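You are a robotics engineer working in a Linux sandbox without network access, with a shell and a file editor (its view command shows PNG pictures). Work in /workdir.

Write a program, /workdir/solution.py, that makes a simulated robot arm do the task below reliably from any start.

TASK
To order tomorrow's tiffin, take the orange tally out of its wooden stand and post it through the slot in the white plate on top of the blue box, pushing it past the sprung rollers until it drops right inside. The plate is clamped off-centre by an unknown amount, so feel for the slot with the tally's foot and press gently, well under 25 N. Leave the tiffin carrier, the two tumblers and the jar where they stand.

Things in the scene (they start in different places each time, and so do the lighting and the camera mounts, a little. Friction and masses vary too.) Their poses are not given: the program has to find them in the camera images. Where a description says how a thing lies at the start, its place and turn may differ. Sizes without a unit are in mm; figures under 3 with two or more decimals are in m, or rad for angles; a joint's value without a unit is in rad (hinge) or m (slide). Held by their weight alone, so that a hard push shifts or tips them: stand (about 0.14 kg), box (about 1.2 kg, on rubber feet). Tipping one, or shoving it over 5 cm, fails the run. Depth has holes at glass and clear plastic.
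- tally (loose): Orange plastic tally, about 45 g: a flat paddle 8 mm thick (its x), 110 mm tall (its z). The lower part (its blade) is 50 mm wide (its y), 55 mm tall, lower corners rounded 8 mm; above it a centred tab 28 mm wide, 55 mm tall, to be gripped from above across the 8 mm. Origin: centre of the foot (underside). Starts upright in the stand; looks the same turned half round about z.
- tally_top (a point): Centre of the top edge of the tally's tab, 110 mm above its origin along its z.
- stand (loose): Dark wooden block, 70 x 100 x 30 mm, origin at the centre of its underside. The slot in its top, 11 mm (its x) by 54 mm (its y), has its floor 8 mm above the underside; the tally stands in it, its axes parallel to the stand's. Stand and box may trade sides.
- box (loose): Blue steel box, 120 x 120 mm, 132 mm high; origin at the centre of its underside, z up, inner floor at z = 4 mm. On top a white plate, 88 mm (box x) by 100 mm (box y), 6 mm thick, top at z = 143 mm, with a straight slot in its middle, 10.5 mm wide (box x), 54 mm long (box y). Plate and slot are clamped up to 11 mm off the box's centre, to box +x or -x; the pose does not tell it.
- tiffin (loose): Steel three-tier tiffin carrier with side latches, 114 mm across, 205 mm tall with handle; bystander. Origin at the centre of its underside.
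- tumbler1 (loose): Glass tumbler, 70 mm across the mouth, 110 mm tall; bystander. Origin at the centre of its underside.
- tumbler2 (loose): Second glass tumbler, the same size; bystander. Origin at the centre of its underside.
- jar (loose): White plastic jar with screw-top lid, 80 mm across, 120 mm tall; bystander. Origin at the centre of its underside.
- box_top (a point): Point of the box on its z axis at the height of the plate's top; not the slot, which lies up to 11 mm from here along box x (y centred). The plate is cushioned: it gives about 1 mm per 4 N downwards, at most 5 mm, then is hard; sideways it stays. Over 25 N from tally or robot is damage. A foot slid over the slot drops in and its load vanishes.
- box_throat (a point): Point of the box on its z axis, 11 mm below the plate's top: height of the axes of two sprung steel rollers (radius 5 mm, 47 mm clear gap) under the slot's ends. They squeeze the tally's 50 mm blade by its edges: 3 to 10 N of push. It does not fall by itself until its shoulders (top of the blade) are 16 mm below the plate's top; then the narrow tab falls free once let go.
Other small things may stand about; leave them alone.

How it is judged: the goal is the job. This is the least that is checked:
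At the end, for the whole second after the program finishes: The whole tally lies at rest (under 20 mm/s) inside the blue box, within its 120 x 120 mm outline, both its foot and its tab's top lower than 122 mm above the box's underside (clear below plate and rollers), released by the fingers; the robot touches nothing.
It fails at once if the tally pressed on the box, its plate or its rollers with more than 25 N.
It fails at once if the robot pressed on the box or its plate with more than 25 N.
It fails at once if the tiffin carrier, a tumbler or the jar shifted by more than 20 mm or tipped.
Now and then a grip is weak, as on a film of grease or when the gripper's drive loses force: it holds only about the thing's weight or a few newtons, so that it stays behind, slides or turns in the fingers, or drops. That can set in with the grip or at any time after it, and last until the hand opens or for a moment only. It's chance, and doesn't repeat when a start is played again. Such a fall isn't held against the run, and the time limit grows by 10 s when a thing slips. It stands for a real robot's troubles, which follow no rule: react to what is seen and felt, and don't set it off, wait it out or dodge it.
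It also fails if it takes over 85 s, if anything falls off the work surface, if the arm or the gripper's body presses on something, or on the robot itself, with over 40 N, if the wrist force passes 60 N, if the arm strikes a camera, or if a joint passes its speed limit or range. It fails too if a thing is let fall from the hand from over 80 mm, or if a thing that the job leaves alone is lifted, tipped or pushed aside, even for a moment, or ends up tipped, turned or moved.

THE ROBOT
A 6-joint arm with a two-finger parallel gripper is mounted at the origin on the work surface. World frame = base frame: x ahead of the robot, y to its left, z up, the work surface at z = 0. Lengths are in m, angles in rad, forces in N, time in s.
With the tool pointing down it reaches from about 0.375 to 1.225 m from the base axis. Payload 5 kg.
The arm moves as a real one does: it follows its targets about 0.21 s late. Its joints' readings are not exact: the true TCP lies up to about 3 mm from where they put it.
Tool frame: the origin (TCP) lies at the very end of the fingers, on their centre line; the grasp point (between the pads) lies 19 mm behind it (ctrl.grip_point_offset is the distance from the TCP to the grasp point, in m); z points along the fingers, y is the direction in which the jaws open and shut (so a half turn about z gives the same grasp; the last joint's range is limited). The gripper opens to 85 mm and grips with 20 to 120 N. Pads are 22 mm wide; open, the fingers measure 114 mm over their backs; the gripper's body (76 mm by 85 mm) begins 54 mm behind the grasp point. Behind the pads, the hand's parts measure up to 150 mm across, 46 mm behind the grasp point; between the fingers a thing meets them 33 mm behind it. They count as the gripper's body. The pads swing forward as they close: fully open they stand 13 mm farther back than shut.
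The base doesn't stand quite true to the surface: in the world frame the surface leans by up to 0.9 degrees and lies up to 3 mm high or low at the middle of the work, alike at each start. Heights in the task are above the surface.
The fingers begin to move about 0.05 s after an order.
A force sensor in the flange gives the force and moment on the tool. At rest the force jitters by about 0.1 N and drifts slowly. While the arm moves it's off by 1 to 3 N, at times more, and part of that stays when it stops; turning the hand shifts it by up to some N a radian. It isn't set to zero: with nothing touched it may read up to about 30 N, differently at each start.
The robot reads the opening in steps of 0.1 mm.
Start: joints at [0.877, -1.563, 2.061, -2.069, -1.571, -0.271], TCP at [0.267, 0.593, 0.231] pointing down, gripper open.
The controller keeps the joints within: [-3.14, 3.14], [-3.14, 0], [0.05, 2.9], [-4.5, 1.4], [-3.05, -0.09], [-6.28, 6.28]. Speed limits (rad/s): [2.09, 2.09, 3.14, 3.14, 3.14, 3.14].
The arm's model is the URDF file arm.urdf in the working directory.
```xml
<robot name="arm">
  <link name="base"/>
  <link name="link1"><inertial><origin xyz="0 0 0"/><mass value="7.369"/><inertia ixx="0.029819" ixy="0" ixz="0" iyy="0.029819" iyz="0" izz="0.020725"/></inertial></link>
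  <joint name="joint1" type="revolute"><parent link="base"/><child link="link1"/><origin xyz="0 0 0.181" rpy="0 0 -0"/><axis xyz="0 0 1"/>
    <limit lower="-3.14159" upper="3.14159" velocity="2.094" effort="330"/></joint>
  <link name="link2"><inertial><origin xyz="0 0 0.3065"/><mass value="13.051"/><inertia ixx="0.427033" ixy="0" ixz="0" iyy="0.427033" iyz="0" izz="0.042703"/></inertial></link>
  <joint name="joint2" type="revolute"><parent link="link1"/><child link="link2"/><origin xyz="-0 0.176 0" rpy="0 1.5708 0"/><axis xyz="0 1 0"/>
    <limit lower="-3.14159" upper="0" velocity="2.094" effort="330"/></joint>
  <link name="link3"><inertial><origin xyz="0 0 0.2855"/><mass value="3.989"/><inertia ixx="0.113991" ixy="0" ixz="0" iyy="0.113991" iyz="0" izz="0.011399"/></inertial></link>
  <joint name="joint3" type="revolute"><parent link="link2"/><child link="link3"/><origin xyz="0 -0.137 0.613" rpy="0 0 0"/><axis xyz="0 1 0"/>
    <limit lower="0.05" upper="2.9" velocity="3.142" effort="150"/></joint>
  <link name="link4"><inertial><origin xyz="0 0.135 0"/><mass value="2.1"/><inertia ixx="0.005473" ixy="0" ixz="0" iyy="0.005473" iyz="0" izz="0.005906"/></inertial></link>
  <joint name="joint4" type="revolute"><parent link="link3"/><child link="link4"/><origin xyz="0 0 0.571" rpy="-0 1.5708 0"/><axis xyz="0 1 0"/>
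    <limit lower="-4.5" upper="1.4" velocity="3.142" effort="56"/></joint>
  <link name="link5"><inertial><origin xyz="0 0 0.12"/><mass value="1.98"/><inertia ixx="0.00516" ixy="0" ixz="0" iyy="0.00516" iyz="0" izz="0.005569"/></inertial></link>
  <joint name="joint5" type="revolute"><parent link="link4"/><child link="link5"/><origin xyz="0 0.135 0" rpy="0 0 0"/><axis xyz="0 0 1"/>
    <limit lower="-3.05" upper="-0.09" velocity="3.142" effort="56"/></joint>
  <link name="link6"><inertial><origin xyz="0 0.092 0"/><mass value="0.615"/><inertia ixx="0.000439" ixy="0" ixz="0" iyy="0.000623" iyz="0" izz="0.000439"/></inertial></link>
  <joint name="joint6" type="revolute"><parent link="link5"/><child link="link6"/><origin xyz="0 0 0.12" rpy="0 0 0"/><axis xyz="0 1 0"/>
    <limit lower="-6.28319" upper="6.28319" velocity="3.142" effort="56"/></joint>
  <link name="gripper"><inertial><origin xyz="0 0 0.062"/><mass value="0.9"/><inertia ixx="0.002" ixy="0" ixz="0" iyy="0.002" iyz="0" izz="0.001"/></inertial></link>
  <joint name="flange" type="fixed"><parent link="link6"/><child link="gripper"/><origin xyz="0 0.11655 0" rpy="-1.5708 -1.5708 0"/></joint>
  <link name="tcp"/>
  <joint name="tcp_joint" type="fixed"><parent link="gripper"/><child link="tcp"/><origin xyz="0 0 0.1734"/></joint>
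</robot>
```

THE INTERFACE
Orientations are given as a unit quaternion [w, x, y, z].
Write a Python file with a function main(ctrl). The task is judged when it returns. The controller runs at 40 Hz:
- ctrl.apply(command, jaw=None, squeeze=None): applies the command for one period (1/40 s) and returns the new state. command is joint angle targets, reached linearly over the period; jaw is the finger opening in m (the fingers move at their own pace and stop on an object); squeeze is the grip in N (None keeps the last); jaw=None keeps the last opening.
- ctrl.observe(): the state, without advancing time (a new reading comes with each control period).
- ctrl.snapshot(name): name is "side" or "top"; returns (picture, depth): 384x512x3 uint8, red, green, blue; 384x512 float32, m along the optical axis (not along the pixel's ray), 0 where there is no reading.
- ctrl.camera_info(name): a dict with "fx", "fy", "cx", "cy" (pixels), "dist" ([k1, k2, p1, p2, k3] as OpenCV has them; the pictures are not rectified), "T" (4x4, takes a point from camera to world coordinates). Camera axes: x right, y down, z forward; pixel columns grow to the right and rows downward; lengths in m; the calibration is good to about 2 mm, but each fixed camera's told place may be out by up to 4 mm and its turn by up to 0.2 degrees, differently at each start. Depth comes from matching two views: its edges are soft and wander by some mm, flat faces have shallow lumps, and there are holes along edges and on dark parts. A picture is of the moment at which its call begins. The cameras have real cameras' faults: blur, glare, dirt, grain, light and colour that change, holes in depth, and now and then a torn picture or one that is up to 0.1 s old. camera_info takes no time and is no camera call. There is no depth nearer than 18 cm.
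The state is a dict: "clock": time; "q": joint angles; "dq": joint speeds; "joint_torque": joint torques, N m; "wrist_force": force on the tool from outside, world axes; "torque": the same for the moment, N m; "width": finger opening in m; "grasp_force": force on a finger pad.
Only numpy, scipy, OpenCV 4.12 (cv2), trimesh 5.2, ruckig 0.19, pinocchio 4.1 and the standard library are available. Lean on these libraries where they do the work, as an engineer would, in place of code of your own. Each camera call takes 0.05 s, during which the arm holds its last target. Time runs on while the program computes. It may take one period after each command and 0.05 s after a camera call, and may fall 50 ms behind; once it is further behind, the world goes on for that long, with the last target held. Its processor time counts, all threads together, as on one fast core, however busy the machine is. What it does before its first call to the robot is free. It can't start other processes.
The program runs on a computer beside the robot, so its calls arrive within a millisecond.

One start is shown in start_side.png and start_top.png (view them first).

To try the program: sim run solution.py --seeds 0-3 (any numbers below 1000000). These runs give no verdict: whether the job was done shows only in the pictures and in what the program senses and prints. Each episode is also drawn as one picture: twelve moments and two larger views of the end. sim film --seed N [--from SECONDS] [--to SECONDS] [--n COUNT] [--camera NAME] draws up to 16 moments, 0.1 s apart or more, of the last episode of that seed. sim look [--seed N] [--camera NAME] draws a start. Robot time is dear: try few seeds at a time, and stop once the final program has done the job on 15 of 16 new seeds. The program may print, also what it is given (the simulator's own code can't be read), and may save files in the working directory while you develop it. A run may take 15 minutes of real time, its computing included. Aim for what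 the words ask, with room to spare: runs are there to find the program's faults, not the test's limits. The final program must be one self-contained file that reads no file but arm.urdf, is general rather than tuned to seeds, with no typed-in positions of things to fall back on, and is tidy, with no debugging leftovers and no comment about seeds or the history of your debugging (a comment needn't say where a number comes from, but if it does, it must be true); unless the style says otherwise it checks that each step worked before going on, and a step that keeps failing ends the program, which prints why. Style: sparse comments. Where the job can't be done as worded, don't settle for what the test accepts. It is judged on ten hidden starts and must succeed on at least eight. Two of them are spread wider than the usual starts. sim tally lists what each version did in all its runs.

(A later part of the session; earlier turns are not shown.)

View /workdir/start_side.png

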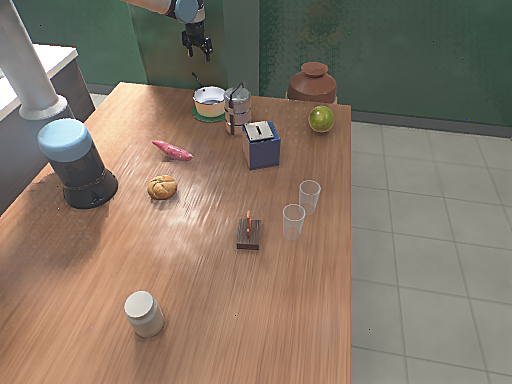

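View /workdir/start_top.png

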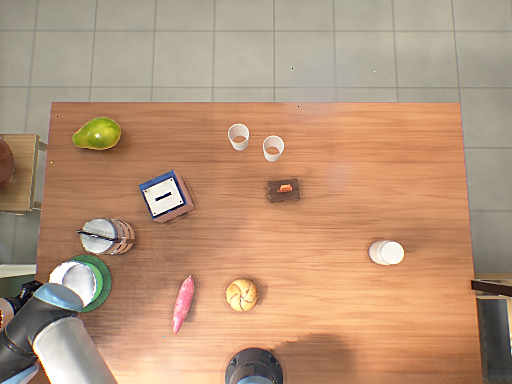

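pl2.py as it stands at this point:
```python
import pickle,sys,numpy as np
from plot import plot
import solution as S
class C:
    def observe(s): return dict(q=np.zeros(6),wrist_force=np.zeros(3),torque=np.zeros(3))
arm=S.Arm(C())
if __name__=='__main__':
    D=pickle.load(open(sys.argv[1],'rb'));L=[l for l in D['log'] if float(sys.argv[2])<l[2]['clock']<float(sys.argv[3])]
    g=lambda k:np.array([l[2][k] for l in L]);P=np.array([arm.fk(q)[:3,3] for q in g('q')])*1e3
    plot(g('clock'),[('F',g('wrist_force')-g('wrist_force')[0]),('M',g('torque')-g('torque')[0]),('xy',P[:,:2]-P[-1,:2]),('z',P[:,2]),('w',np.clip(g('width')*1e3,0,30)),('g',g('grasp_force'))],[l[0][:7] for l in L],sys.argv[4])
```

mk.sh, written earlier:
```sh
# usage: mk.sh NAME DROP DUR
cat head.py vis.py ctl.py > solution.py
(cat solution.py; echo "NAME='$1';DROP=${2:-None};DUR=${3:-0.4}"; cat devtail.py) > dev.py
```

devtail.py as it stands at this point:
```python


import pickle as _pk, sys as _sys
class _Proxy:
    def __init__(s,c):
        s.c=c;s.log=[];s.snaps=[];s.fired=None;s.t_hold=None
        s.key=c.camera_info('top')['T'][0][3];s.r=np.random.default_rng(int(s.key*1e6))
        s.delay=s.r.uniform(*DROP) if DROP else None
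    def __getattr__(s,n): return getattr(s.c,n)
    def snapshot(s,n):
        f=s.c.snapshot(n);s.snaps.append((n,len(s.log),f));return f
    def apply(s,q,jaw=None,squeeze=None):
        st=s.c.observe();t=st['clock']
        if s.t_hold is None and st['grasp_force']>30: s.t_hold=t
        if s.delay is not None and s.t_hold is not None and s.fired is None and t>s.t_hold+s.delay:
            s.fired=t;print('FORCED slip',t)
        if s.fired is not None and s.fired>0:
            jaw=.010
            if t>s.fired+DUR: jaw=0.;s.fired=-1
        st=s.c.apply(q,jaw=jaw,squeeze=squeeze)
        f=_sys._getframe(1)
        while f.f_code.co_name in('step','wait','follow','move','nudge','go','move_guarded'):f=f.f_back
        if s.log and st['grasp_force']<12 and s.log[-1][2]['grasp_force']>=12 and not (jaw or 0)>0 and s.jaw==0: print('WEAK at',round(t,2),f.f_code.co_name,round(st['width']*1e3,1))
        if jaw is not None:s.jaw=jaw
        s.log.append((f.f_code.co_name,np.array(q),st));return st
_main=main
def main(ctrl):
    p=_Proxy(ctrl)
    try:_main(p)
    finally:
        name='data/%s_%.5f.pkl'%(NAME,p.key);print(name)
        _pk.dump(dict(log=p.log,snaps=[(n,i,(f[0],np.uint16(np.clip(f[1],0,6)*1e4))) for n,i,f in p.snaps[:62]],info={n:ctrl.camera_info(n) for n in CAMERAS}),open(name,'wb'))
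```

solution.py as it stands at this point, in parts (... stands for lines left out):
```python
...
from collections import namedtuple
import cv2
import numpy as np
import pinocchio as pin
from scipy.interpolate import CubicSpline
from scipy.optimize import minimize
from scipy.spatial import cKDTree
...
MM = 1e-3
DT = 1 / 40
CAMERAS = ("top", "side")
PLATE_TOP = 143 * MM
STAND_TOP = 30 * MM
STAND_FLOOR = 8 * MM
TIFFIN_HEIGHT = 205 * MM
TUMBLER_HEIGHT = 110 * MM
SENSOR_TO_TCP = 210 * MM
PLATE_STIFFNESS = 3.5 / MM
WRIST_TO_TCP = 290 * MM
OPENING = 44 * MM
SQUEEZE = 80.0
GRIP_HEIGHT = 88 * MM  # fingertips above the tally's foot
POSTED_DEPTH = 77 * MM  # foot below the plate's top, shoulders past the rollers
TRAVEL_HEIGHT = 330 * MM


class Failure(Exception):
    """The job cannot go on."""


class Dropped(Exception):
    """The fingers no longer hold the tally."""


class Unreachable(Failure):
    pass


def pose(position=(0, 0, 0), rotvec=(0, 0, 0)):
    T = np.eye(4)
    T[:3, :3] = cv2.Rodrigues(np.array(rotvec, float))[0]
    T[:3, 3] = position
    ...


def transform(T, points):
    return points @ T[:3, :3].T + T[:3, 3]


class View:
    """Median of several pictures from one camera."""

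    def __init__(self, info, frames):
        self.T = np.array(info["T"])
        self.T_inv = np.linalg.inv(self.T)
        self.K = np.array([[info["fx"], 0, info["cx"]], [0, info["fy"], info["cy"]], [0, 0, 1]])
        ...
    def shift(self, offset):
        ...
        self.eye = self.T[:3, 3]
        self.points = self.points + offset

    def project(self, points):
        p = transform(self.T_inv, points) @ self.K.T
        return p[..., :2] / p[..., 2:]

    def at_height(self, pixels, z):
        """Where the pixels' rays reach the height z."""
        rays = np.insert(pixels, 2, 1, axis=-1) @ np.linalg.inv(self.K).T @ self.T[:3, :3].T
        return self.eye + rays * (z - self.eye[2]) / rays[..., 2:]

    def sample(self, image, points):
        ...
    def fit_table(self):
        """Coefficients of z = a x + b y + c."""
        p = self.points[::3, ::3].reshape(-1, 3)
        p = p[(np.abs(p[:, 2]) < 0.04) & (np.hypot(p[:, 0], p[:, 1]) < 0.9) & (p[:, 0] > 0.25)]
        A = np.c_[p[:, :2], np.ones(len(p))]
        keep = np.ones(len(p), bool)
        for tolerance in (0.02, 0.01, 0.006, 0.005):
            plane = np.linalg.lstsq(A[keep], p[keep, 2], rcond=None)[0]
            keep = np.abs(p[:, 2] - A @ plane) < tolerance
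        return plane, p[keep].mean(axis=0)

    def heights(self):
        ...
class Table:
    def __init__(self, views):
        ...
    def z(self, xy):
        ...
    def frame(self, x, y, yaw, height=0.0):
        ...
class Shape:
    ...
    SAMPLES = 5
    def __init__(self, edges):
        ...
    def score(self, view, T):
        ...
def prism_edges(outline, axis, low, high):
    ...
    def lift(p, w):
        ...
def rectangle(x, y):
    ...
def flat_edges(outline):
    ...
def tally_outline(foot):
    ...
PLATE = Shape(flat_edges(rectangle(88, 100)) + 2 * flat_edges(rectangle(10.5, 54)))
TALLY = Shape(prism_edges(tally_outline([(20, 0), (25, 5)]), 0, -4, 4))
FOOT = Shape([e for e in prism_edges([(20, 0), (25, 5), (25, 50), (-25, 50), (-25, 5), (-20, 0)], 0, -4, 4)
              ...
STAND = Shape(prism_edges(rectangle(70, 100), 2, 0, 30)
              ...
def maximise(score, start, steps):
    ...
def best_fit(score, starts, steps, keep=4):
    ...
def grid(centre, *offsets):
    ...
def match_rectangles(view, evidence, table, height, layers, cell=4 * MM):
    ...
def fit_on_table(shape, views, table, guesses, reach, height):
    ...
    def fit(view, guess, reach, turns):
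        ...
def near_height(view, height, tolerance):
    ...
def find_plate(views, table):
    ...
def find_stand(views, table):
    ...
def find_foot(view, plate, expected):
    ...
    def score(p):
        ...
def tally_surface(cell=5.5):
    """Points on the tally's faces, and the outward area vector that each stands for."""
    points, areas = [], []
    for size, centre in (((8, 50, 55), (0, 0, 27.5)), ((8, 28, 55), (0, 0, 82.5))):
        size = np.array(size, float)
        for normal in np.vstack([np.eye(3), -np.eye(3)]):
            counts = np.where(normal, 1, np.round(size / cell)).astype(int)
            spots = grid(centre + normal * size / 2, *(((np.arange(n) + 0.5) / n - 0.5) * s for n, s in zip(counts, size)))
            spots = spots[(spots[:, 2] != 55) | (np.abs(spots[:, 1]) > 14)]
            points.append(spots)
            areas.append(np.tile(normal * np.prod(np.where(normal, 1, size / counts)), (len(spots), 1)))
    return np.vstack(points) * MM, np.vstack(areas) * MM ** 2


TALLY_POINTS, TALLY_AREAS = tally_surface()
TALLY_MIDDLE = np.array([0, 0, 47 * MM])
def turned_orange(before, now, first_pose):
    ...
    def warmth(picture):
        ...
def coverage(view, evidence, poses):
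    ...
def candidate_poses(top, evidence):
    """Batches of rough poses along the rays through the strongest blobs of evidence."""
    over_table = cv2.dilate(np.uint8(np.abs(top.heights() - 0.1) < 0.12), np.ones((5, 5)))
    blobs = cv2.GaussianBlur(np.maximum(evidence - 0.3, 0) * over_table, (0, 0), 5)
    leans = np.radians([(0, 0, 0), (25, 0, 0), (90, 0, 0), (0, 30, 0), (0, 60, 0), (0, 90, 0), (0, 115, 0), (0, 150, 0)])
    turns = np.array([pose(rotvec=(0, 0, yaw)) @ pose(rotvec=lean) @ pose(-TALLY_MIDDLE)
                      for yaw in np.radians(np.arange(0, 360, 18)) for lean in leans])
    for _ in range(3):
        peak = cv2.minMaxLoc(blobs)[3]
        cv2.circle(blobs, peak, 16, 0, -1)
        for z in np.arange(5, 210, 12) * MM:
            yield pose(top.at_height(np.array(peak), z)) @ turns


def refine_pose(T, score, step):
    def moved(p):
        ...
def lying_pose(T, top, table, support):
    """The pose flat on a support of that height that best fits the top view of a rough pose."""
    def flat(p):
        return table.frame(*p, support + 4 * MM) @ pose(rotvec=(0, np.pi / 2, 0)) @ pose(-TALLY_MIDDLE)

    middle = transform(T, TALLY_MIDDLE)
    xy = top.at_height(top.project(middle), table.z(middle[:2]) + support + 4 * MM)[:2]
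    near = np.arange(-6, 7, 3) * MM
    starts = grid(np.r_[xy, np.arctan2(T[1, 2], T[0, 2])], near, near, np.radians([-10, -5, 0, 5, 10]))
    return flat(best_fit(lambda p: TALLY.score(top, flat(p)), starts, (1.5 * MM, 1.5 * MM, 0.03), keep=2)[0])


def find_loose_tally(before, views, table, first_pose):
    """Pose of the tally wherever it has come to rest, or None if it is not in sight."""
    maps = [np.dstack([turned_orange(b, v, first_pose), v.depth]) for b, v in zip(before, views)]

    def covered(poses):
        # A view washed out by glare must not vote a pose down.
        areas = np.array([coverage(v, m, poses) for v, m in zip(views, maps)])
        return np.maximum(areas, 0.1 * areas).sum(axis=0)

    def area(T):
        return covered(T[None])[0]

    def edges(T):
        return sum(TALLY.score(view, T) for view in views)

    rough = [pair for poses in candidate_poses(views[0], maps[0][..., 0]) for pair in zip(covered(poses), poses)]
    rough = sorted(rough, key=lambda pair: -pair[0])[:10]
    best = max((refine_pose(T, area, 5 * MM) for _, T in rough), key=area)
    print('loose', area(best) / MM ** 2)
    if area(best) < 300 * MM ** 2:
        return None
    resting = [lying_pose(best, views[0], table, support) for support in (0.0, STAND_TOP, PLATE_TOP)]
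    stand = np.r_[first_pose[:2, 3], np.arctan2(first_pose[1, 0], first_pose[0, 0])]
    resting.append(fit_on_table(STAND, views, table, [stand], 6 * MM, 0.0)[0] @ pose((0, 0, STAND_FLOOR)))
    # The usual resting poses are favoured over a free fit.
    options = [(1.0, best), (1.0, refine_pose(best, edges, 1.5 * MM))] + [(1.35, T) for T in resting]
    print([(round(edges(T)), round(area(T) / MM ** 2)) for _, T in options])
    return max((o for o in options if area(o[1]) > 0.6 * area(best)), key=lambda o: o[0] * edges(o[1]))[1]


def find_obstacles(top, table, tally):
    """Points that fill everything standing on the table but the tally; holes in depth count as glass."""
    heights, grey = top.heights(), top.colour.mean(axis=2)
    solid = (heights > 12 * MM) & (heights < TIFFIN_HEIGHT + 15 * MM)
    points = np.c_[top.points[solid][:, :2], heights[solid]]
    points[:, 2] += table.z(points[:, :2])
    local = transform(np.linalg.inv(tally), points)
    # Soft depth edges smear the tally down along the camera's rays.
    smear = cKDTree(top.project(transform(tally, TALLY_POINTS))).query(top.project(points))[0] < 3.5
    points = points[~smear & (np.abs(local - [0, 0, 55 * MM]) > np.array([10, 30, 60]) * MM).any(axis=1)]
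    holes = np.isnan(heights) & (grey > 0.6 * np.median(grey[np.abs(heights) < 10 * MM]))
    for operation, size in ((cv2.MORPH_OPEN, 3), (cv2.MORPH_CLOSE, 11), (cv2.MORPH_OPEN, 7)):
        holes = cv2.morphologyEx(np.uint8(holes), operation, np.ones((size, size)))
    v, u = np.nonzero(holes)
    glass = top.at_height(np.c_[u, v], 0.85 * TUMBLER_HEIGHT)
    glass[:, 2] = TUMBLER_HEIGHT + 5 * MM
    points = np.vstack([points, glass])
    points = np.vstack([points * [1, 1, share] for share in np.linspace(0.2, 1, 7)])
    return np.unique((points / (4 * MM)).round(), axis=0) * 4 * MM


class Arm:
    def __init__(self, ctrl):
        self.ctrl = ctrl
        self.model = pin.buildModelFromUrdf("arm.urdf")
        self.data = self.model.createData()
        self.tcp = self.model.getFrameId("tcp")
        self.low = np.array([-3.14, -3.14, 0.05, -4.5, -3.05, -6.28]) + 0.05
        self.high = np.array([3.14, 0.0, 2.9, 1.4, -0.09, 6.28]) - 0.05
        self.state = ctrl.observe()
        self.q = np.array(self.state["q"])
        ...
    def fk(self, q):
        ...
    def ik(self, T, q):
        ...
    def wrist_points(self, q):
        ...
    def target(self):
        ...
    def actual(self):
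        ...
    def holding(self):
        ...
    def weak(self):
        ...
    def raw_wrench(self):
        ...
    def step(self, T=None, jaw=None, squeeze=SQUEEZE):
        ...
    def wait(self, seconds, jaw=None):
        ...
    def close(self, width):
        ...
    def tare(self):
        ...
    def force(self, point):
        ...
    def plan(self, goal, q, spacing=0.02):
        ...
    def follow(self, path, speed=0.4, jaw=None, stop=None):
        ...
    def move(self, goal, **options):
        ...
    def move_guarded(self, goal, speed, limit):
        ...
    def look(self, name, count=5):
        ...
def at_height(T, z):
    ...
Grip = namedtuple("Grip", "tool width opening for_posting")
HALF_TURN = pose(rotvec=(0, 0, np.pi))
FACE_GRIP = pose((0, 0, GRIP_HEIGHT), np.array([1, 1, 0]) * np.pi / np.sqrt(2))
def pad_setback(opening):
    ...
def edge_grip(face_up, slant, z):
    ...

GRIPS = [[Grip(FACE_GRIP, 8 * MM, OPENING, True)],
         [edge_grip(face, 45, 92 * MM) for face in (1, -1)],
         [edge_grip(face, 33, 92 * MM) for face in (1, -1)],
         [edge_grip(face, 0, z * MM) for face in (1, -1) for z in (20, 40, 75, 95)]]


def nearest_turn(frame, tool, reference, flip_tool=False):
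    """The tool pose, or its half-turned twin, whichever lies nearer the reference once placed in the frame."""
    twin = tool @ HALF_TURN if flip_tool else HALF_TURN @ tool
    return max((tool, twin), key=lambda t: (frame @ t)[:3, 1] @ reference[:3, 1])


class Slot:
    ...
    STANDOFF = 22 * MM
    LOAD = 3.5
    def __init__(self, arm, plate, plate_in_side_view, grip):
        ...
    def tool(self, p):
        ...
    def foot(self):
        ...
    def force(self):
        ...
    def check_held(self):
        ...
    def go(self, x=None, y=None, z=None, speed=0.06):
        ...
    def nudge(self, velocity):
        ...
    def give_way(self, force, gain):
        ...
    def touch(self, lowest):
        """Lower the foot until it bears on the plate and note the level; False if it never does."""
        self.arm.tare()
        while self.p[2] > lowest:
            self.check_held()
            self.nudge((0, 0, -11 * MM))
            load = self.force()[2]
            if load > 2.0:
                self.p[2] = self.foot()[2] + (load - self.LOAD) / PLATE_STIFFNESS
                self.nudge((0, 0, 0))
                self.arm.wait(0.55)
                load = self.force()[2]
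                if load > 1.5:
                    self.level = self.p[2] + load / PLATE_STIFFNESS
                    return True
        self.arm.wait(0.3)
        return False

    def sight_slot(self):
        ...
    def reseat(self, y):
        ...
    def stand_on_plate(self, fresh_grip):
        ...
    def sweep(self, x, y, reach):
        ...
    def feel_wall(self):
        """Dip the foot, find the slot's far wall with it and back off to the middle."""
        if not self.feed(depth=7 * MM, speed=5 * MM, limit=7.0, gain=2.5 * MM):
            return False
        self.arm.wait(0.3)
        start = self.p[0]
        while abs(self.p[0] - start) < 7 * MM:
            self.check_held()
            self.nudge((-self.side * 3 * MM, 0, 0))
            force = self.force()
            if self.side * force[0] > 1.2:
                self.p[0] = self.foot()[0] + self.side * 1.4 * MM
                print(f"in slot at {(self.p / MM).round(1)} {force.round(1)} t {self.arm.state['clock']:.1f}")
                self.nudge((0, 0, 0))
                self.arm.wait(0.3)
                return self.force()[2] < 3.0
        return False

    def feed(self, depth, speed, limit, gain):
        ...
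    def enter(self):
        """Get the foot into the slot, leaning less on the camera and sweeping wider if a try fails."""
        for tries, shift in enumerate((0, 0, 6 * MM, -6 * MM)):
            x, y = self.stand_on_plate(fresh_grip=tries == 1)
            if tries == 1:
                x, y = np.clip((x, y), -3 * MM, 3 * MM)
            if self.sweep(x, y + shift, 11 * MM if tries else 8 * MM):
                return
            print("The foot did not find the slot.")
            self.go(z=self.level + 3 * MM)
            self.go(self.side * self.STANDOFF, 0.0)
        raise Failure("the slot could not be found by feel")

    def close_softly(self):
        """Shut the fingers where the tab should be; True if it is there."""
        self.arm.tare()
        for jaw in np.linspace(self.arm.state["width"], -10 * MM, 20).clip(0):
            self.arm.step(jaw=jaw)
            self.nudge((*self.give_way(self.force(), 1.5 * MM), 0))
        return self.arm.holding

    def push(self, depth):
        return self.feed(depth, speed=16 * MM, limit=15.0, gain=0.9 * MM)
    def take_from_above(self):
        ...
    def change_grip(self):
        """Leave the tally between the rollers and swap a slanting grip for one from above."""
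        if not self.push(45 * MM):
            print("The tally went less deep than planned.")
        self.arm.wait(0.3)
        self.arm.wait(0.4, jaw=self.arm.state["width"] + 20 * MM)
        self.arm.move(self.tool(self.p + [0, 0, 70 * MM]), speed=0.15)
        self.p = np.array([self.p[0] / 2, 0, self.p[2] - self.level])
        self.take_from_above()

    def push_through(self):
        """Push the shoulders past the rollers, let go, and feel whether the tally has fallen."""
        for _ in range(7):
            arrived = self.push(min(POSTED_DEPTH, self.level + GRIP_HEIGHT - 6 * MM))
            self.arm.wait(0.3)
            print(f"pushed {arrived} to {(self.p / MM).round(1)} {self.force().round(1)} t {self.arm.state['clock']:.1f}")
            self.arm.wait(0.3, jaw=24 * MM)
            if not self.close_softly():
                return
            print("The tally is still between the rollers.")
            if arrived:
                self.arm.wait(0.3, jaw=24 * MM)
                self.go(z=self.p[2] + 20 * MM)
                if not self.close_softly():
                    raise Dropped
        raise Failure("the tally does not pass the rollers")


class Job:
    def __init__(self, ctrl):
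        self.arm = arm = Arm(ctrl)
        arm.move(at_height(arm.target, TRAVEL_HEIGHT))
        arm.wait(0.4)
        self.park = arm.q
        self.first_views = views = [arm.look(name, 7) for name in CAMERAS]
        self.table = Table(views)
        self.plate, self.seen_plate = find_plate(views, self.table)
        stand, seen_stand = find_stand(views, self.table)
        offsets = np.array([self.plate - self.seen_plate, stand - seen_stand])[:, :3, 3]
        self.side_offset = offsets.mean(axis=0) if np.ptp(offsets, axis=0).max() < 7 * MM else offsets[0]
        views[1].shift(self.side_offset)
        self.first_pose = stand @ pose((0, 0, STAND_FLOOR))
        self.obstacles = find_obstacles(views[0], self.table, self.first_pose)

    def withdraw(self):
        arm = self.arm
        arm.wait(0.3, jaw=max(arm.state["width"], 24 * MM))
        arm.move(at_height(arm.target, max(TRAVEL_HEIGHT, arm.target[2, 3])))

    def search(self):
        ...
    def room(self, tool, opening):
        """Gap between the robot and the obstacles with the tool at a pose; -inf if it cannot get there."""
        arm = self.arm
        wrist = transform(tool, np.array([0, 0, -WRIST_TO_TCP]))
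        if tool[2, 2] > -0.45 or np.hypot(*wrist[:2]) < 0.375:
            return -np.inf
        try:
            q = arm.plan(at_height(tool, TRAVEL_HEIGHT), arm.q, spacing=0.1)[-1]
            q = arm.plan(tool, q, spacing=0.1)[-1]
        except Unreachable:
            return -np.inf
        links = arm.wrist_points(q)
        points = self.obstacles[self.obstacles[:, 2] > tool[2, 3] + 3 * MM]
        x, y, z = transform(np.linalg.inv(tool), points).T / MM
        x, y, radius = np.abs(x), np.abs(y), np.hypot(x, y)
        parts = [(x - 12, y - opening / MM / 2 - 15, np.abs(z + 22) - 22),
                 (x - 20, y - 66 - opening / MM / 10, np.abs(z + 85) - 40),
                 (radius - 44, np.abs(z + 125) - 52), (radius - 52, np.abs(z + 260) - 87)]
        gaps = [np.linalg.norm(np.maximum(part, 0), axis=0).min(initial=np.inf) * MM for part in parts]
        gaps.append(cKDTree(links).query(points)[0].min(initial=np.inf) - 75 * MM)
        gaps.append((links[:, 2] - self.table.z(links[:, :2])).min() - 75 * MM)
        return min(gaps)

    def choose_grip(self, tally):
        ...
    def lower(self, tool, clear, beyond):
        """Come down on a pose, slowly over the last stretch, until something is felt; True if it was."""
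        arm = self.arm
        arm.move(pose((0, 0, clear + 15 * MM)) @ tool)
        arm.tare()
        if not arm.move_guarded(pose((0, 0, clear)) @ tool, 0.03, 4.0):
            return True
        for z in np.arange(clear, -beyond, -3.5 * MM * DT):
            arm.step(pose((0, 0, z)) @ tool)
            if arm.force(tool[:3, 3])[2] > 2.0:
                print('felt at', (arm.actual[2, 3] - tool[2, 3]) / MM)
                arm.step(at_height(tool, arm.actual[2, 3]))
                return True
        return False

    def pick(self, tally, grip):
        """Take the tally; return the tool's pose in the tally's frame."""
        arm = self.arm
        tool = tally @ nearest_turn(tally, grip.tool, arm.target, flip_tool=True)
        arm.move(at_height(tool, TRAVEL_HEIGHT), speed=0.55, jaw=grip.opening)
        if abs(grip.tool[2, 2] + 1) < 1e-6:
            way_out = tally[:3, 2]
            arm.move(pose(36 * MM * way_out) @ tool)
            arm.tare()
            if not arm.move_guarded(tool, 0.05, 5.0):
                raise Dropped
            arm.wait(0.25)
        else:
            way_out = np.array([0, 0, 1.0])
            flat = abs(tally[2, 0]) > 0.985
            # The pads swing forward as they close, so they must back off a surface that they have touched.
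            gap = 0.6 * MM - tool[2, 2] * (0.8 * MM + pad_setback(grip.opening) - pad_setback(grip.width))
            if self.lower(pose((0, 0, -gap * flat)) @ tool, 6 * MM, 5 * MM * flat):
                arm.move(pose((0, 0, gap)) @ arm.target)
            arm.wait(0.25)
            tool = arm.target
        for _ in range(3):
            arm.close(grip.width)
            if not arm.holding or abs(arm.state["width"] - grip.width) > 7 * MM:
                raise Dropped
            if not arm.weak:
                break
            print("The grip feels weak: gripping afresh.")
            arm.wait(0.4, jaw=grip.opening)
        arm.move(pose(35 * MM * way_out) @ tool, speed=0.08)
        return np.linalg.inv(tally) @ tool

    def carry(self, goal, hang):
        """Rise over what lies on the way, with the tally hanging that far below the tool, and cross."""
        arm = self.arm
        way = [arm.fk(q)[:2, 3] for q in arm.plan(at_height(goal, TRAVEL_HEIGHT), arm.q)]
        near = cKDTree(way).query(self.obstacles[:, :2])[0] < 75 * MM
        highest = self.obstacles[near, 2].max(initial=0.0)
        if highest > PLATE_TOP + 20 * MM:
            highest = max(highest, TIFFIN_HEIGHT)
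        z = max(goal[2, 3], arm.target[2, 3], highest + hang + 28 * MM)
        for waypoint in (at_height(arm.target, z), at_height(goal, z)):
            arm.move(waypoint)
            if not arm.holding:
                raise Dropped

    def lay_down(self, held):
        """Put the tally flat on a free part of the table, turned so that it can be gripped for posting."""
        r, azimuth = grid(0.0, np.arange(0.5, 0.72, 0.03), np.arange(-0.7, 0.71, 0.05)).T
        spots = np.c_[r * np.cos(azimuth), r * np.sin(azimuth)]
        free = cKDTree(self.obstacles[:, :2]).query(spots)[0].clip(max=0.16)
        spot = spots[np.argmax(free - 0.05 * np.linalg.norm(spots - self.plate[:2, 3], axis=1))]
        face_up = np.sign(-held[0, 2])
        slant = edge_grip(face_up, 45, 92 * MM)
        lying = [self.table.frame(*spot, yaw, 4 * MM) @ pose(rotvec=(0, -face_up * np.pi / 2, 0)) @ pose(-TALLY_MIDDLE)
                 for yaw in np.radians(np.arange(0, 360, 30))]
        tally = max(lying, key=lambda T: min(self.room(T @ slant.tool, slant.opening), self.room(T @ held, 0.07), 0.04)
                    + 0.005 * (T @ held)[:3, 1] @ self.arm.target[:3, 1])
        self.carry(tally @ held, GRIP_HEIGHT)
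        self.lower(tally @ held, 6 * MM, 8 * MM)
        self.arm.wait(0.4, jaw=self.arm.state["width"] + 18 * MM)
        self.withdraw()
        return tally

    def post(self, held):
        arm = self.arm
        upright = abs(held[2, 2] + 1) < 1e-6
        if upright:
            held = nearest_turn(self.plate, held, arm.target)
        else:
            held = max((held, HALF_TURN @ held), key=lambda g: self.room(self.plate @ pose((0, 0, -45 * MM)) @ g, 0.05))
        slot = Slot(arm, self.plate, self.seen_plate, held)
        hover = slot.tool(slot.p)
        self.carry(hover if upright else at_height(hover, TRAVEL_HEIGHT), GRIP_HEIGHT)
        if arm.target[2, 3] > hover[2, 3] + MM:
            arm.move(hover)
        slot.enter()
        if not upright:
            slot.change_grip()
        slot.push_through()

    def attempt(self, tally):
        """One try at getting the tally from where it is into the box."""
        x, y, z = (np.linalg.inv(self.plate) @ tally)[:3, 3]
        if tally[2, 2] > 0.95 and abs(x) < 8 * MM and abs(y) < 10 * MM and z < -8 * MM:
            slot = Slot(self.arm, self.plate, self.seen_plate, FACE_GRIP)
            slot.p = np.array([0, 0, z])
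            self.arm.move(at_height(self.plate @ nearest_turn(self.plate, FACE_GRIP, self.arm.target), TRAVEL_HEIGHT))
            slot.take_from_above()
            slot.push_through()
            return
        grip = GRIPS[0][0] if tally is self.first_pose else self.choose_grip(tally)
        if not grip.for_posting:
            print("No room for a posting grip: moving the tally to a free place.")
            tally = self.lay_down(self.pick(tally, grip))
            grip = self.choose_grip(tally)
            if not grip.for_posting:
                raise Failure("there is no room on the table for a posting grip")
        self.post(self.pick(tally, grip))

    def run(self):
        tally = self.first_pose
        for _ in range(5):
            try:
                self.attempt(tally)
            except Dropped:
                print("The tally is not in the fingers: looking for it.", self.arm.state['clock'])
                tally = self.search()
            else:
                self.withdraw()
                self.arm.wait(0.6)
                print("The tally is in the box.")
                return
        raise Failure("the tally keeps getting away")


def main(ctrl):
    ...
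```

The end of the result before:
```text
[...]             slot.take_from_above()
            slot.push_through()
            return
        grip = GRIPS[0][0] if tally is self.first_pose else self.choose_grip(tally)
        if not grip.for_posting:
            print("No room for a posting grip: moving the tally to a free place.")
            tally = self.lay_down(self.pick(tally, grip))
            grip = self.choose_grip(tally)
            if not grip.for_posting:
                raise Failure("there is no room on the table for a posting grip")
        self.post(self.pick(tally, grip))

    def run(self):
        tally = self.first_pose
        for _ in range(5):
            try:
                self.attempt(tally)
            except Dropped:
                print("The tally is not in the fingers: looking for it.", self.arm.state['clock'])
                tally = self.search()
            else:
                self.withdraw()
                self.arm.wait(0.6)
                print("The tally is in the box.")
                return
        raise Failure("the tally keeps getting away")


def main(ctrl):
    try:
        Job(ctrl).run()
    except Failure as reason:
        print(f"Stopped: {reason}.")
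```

```bash
cd /workdir; python3 - <<'E'
import re
def rep(s,a,b):
    assert a in s,a
    return s.replace(a,b)
s=open('vis.py').read()
s=rep(s,"    print('loose', area(best) / MM ** 2)\n","")
s=rep(s,"    print([(round(edges(T)), round(area(T) / MM ** 2)) for _, T in options])\n","")
s=rep(s,"def at_height(self","def ray_point(self").replace("top.at_height(","top.ray_point(")
s=rep(s,'"""Median of several pictures from one camera."""','"""Several pictures from one camera, merged so that grain and torn frames drop out."""')
s=rep(s,'''        """Coefficients of z = a x + b y + c."""''','''        """Coefficients of z = a x + b y + c, and the middle of the points fitted."""''')
s=rep(s,'''    leans = np.radians([(0, 0, 0), (25, 0, 0), (90, 0, 0), (0, 30, 0), (0, 60, 0), (0, 90, 0), (0, 115, 0), (0, 150, 0)])''','''    leans = np.radians([(25, 0, 0), (90, 0, 0)] + [(0, pitch, 0) for pitch in (0, 30, 60, 90, 115, 150)])''')
s=rep(s,'''            spots = grid(centre + normal * size / 2, *(((np.arange(n) + 0.5) / n - 0.5) * s for n, s in zip(counts, size)))
''','''            offsets = [((np.arange(n) + 0.5) / n - 0.5) * length for n, length in zip(counts, size)]
            spots = grid(centre + normal * size / 2, *offsets)
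''')
s=rep(s,'''    local = transform(np.linalg.inv(tally), points)
    # Soft depth edges smear the tally down along the camera's rays.
    smear = cKDTree(top.project(transform(tally, TALLY_POINTS))).query(top.project(points))[0] < 3.5
    points = points[~smear & (np.abs(local - [0, 0, 55 * MM]) > np.array([10, 30, 60]) * MM).any(axis=1)]
''','''    # Soft depth edges smear the tally along the camera's rays, so it is cut out in the picture.
    points = points[cKDTree(top.project(transform(tally, TALLY_POINTS))).query(top.project(points))[0] > 3.5]
''')
open('vis.py','w').write(s)

s=open('ctl.py').read()
s=re.sub(r"\n *print\((f\"(touch|in slot|pushed)|'(found|grip|felt)).*","",s)
s=rep(s,", self.arm.state['clock'])",")")
s=rep(s,'''        self.arm.tare()
        while self.p[2] > lowest:
            self.check_held()
            self.nudge((0, 0, -11 * MM))
            load = self.force()[2]
''','''        self.arm.tare()
        recent = [0.0] * 50
        while self.p[2] > lowest:
            self.check_held()
            self.nudge((0, 0, -11 * MM))
            recent = recent[1:] + [self.force()[2]]
            drift = np.median(recent)
            load = recent[-1] - drift
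''')
s=rep(s,'''                load = self.force()[2]
                if load > 1.5''','''                load = self.force()[2] - drift
                if load > 1.5''')
a=s.index("        start = self.p[0]\n");b=s.index("    def feed(")
s=s[:a]+'''        return self.meet_wall(self.p[0] - self.side * 7 * MM, 3 * MM) and self.force()[2] < 3.0

    def meet_wall(self, x, speed):
        """Move across to x; if a wall of the slot stops the foot, back off to the middle and return True."""
        direction = np.sign(x - self.p[0])
        while direction * (x - self.p[0]) > 0:
            self.check_held()
            self.nudge((direction * speed, 0, 0))
            if -direction * self.force()[0] > 1.2:
                self.p[0] = self.foot()[0] - direction * 1.4 * MM
                self.nudge((0, 0, 0))
                self.arm.wait(0.3)
                return True
        return False

'''+s[b:]
s=rep(s,'''            print("The foot did not find the slot.")
            self.go(z=self.level + 3 * MM)
            self.go(self.side * self.STANDOFF, 0.0)
''','''            print("The foot did not find the slot.")
            self.go(z=self.level + 3 * MM)
            self.arm.wait(0.3)
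            # A slipping tally can stay behind in the slot as the hand rises.
            if self.meet_wall(self.side * self.STANDOFF, 10 * MM):
                return
            self.go(y=0.0)
''')
s=rep(s,'''            arrived = self.push(min(POSTED_DEPTH, self.level + GRIP_HEIGHT - 6 * MM))
''','''            try:
                arrived = self.push(min(POSTED_DEPTH, self.level + GRIP_HEIGHT - 6 * MM))
            except Dropped:
                return  # In the slot, the only way out of the fingers is down into the box.
''')
s=rep(s,'''        if not self.push(45 * MM):
            print("The tally went less deep than planned.")
''','''        if not self.push(PARKED_DEPTH) and self.p[2] > self.level - 20 * MM:
            raise Failure("the tally does not enter the rollers")
''').replace("pose((0, 0, -45 * MM))","pose((0, 0, -PARKED_DEPTH))")
s=rep(s,'jaw=max(arm.state["width"], 24 * MM))','jaw=np.clip(arm.state["width"] + 10 * MM, 24 * MM, 85 * MM))')
s=rep(s,'''        wrist = transform(tool, np.array([0, 0, -WRIST_TO_TCP]))
        if tool[2, 2] > -0.45 or np.hypot(*wrist[:2]) < 0.375:
            return -np.inf
        try:
            q = arm.plan(at_height(tool, TRAVEL_HEIGHT), arm.q, spacing=0.1)[-1]
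            q = arm.plan(tool, q, spacing=0.1)[-1]
        except Unreachable:
            return -np.inf
        links = arm.wrist_points(q)
''','''        try:
            across = arm.plan(at_height(tool, TRAVEL_HEIGHT), arm.q, spacing=0.1)
            links = arm.wrist_points(arm.plan(tool, across[-1], spacing=0.1)[-1])
        except Unreachable:
            return -np.inf
        radii = [np.hypot(*arm.wrist_points(q)[-1, :2]) for q in across]
        if tool[2, 2] > -0.45 or radii[-1] < INNER_REACH or min(radii) < 0.8 * INNER_REACH:
            return -np.inf
''')
s=rep(s,"        parts = [(x - 12,","        # Fingers, linkage, gripper body and last link, in mm.\n        parts = [(x - 12,")
s=rep(s,"pose((0, 0, clear)) @ tool, 0.03, 4.0","pose((0, 0, clear)) @ tool, 0.02, 4.0")
s=rep(s,"move_guarded(tool, 0.05, 5.0)","move_guarded(tool, 0.04, 5.0)")
s=rep(s,"if abs(grip.tool[2, 2] + 1) < 1e-6:","if from_above(grip.tool):")
s=rep(s,"upright = abs(held[2, 2] + 1) < 1e-6","upright = from_above(held)")
s=rep(s,"def nearest_turn(",'''def from_above(tool):
    """Whether a tool pose in the tally's frame points down the tally's length."""
    return tool[2, 2] < -0.9999


def nearest_turn(''')
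s=rep(s,'''    def carry(self, goal, hang):
        """Rise over what lies on the way, with the tally hanging that far below the tool, and cross."""''','''    def carry(self, goal):
        """Lift the tally over what stands on the way and take it to the goal."""''')
s=rep(s,"        z = max(goal[2, 3], arm.target[2, 3], highest + hang + 28 * MM)","        z = max(goal[2, 3], arm.target[2, 3], highest + GRIP_HEIGHT + 28 * MM)")
s=rep(s,"Lift the tally over what stands on the way and take it to the goal.","Lift the tally clear of what stands on the way and bring it over the goal.")
s=rep(s,"self.carry(tally @ held, GRIP_HEIGHT)","self.carry(at_height(tally @ held, TRAVEL_HEIGHT))")
s=rep(s,"at_height(hover, TRAVEL_HEIGHT), GRIP_HEIGHT)","at_height(hover, TRAVEL_HEIGHT))")
s=rep(s,'''        lying = [self.table.frame(*spot, yaw, 4 * MM) @ pose(rotvec=(0, -face_up * np.pi / 2, 0)) @ pose(-TALLY_MIDDLE)
                 for yaw in np.radians(np.arange(0, 360, 30))]
        tally = max(lying, key=lambda T: min(self.room(T @ slant.tool, slant.opening), self.room(T @ held, 0.07), 0.04)
                    + 0.005 * (T @ held)[:3, 1] @ self.arm.target[:3, 1])
''','''        flat = pose(rotvec=(0, -face_up * np.pi / 2, 0)) @ pose(-TALLY_MIDDLE)

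        def merit(T):
            room = min(self.room(T @ slant.tool, slant.opening), self.room(T @ held, 70 * MM), 40 * MM)
            return room + 5 * MM * (T @ held)[:3, 1] @ self.arm.target[:3, 1]

        yaws = np.radians(np.arange(0, 360, 30))
        tally = max((self.table.frame(*spot, yaw, 4 * MM) @ flat for yaw in yaws), key=merit)
''')
s=rep(s,'''            held = max((held, HALF_TURN @ held), key=lambda g: self.room(self.plate @ pose((0, 0, -PARKED_DEPTH)) @ g, 0.05))
''','''            parked = self.plate @ pose((0, 0, -PARKED_DEPTH))
            held = max((held, HALF_TURN @ held), key=lambda turn: self.room(parked @ turn, 50 * MM))
''')
s=rep(s,'''            self.arm.move(at_height(self.plate @ nearest_turn(self.plate, FACE_GRIP, self.arm.target), TRAVEL_HEIGHT))
''','''            above = self.plate @ nearest_turn(self.plate, FACE_GRIP, self.arm.target)
            self.arm.move(at_height(above, TRAVEL_HEIGHT))
''')
s=rep(s,"class Arm:\n",'class Arm:\n    """Kinematics, motion, gripper and force sensing."""\n\n')
s=rep(s,"class Job:\n",'class Job:\n    """Survey, pick and post, with a new search whenever the tally gets away."""\n\n')
s=rep(s,"        self.arm.wait(0.3)\n        return self.meet_wall","        self.arm.wait(0.3)\n        return self.meet_wall")
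open('ctl.py','w').write(s)
s=open('head.py').read()
s=rep(s,"WRIST_TO_TCP = 290 * MM\n","INNER_REACH = 375 * MM\n")
s=rep(s,"TRAVEL_HEIGHT","PARKED_DEPTH = 45 * MM  # blade held between the rollers\nTRAVEL_HEIGHT")
s=rep(s,"class Unreachable(Failure):\n    pass",'class Unreachable(Failure):\n    """A pose lies outside the arm\'s range."""')
open('head.py','w').write(s)

s=open('devtail.py').read()
s=s.replace("_main=main","""def _trace(cls,name,fmt):
    o=getattr(cls,name)
    def w(s,*a,**k):
        r=o(s,*a,**k);print('   .',name,fmt(s,r),'t=%.1f'%s.arm.state['clock']);return r
    setattr(cls,name,w)
_trace(Slot,'sight_slot',lambda s,r:(round(s.level*1e3,1),(r*1e3).round(1).tolist()))
_trace(Slot,'sweep',lambda s,r:(bool(r),(s.p*1e3).round(1).tolist()))
_trace(Slot,'push',lambda s,r:(r,(s.p*1e3).round(1).tolist()))
_trace(Job,'search',lambda s,r:(r[2,:3].round(2).tolist(),r[:3,3].round(3).tolist()))
_trace(Job,'choose_grip',lambda s,r:(r.width,round(r.tool[2,2],2)))
_main=main""")
open('devtail.py','w').write(s)
E
sh mk.sh g "(1.7,2.6)"; awk 'length>120' solution.py; wc -l solution.py; grep -n print solution.py
cat > t9.py <<'E'
from pl2 import *
q0=np.array([0.877, -1.563, 2.061, -2.069, -1.571, -0.271]);park=arm.plan(S.at_height(arm.fk(q0),.33),q0)[-1]
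bad=0
for r in(.34,.375,.6,.9,1.05):
  for az in(-1.1,0,1.0):
    for yaw in np.radians([-90,-30,30,90]):
        F=S.pose((r*np.cos(az),r*np.sin(az),.008),(0,0,yaw));T=F@S.nearest_turn(F,S.FACE_GRIP,arm.fk(park),True)
        try: q=arm.plan(T,arm.plan(S.at_height(T,.33),park)[-1])[-1]
        except S.Unreachable as e: print(r,az,e)
print('ok')
E
python3 t9.py; sim run dev.py --seeds 14,18,19
```

```text
1006 solution.py
664:            print("The tally may have slipped in the fingers: gripping it afresh.")
731:            print("The foot did not find the slot.")
782:            print("The tally is still between the rollers.")
907:            print("The grip feels weak: gripping afresh.")
979:            print("No room for a posting grip: moving the tally to a free place.")
992:                print("The tally is not in the fingers: looking for it.")
997:                print("The tally is in the box.")
1006:        print(f"Stopped: {reason}.")
ok
seed 14: ran (48.84 s, 1.44 s of it while the program computed)
  peaks (forces smoothed over 0.04 s; joint_speed as a share of its limit): {'wrist_N': 4.81, 'joint_speed': 0.47}
  printed:
    WEAK at 7.53 close 7.9
    The grip feels weak: gripping afresh.
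    FORCED slip 9.8583
    The tally is not in the fingers: looking for it.
       . search ([0.01, -0.0, 1.0], [0.516, 0.262, 0.007]) t=15.4
       . choose_grip (0.008, np.float64(-1.0)) t=15.4
    WEAK at 22.27 close 7.8
    The grip feels weak: gripping afresh.
       . sight_slot (np.float64(0.6), [-2.7, -2.1]) t=31.2
       . sweep (True, [-1.3, 0.7, -6.7]) t=38.4
       . push (True, [-1.3, 2.9, -76.7]) t=43.5
    The tally is in the box.
    data/g_0.40329.pkl
seed 18: ran (45.9 s, 1.4 s of it while the program computed)
  peaks (forces smoothed over 0.04 s; joint_speed as a share of its limit): {'wrist_N': 5.02, 'joint_speed': 0.54}
  printed:
    FORCED slip 9.8667
    The tally is not in the fingers: looking for it.
       . search ([0.05, 0.03, 1.0], [0.564, 0.066, 0.001]) t=14.6
       . choose_grip (0.008, np.float64(-1.0)) t=14.6
       . sight_slot (np.float64(0.3), [-2.6, -0.2]) t=29.0
       . sweep (True, [-3.1, -0.2, -6.7]) t=35.8
       . push (True, [-3.1, 1.2, -76.7]) t=40.6
    The tally is in the box.
    data/g_0.39186.pkl
seed 19: ran (16.63 s, 1.38 s of it while the program computed)
  peaks (forces smoothed over 0.04 s; joint_speed as a share of its limit): {'wrist_N': 2.63, 'joint_speed': 0.49}
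  printed:
    FORCED slip 9.9083
    The tally is not in the fingers: looking for it.
       . search ([0.02, 0.9, -0.43], [0.628, -0.073, 0.077]) t=14.0
    Stopped: there is no room to grip the tally where it lies.
    data/g_0.40439.pkl
seed 14 drawn, picture: /workdir/pics/film_56_14.png
seed 18 drawn, picture: /workdir/pics/film_56_18.png
seed 19 drawn, picture: /workdir/pics/film_56_19.png
3 run
```

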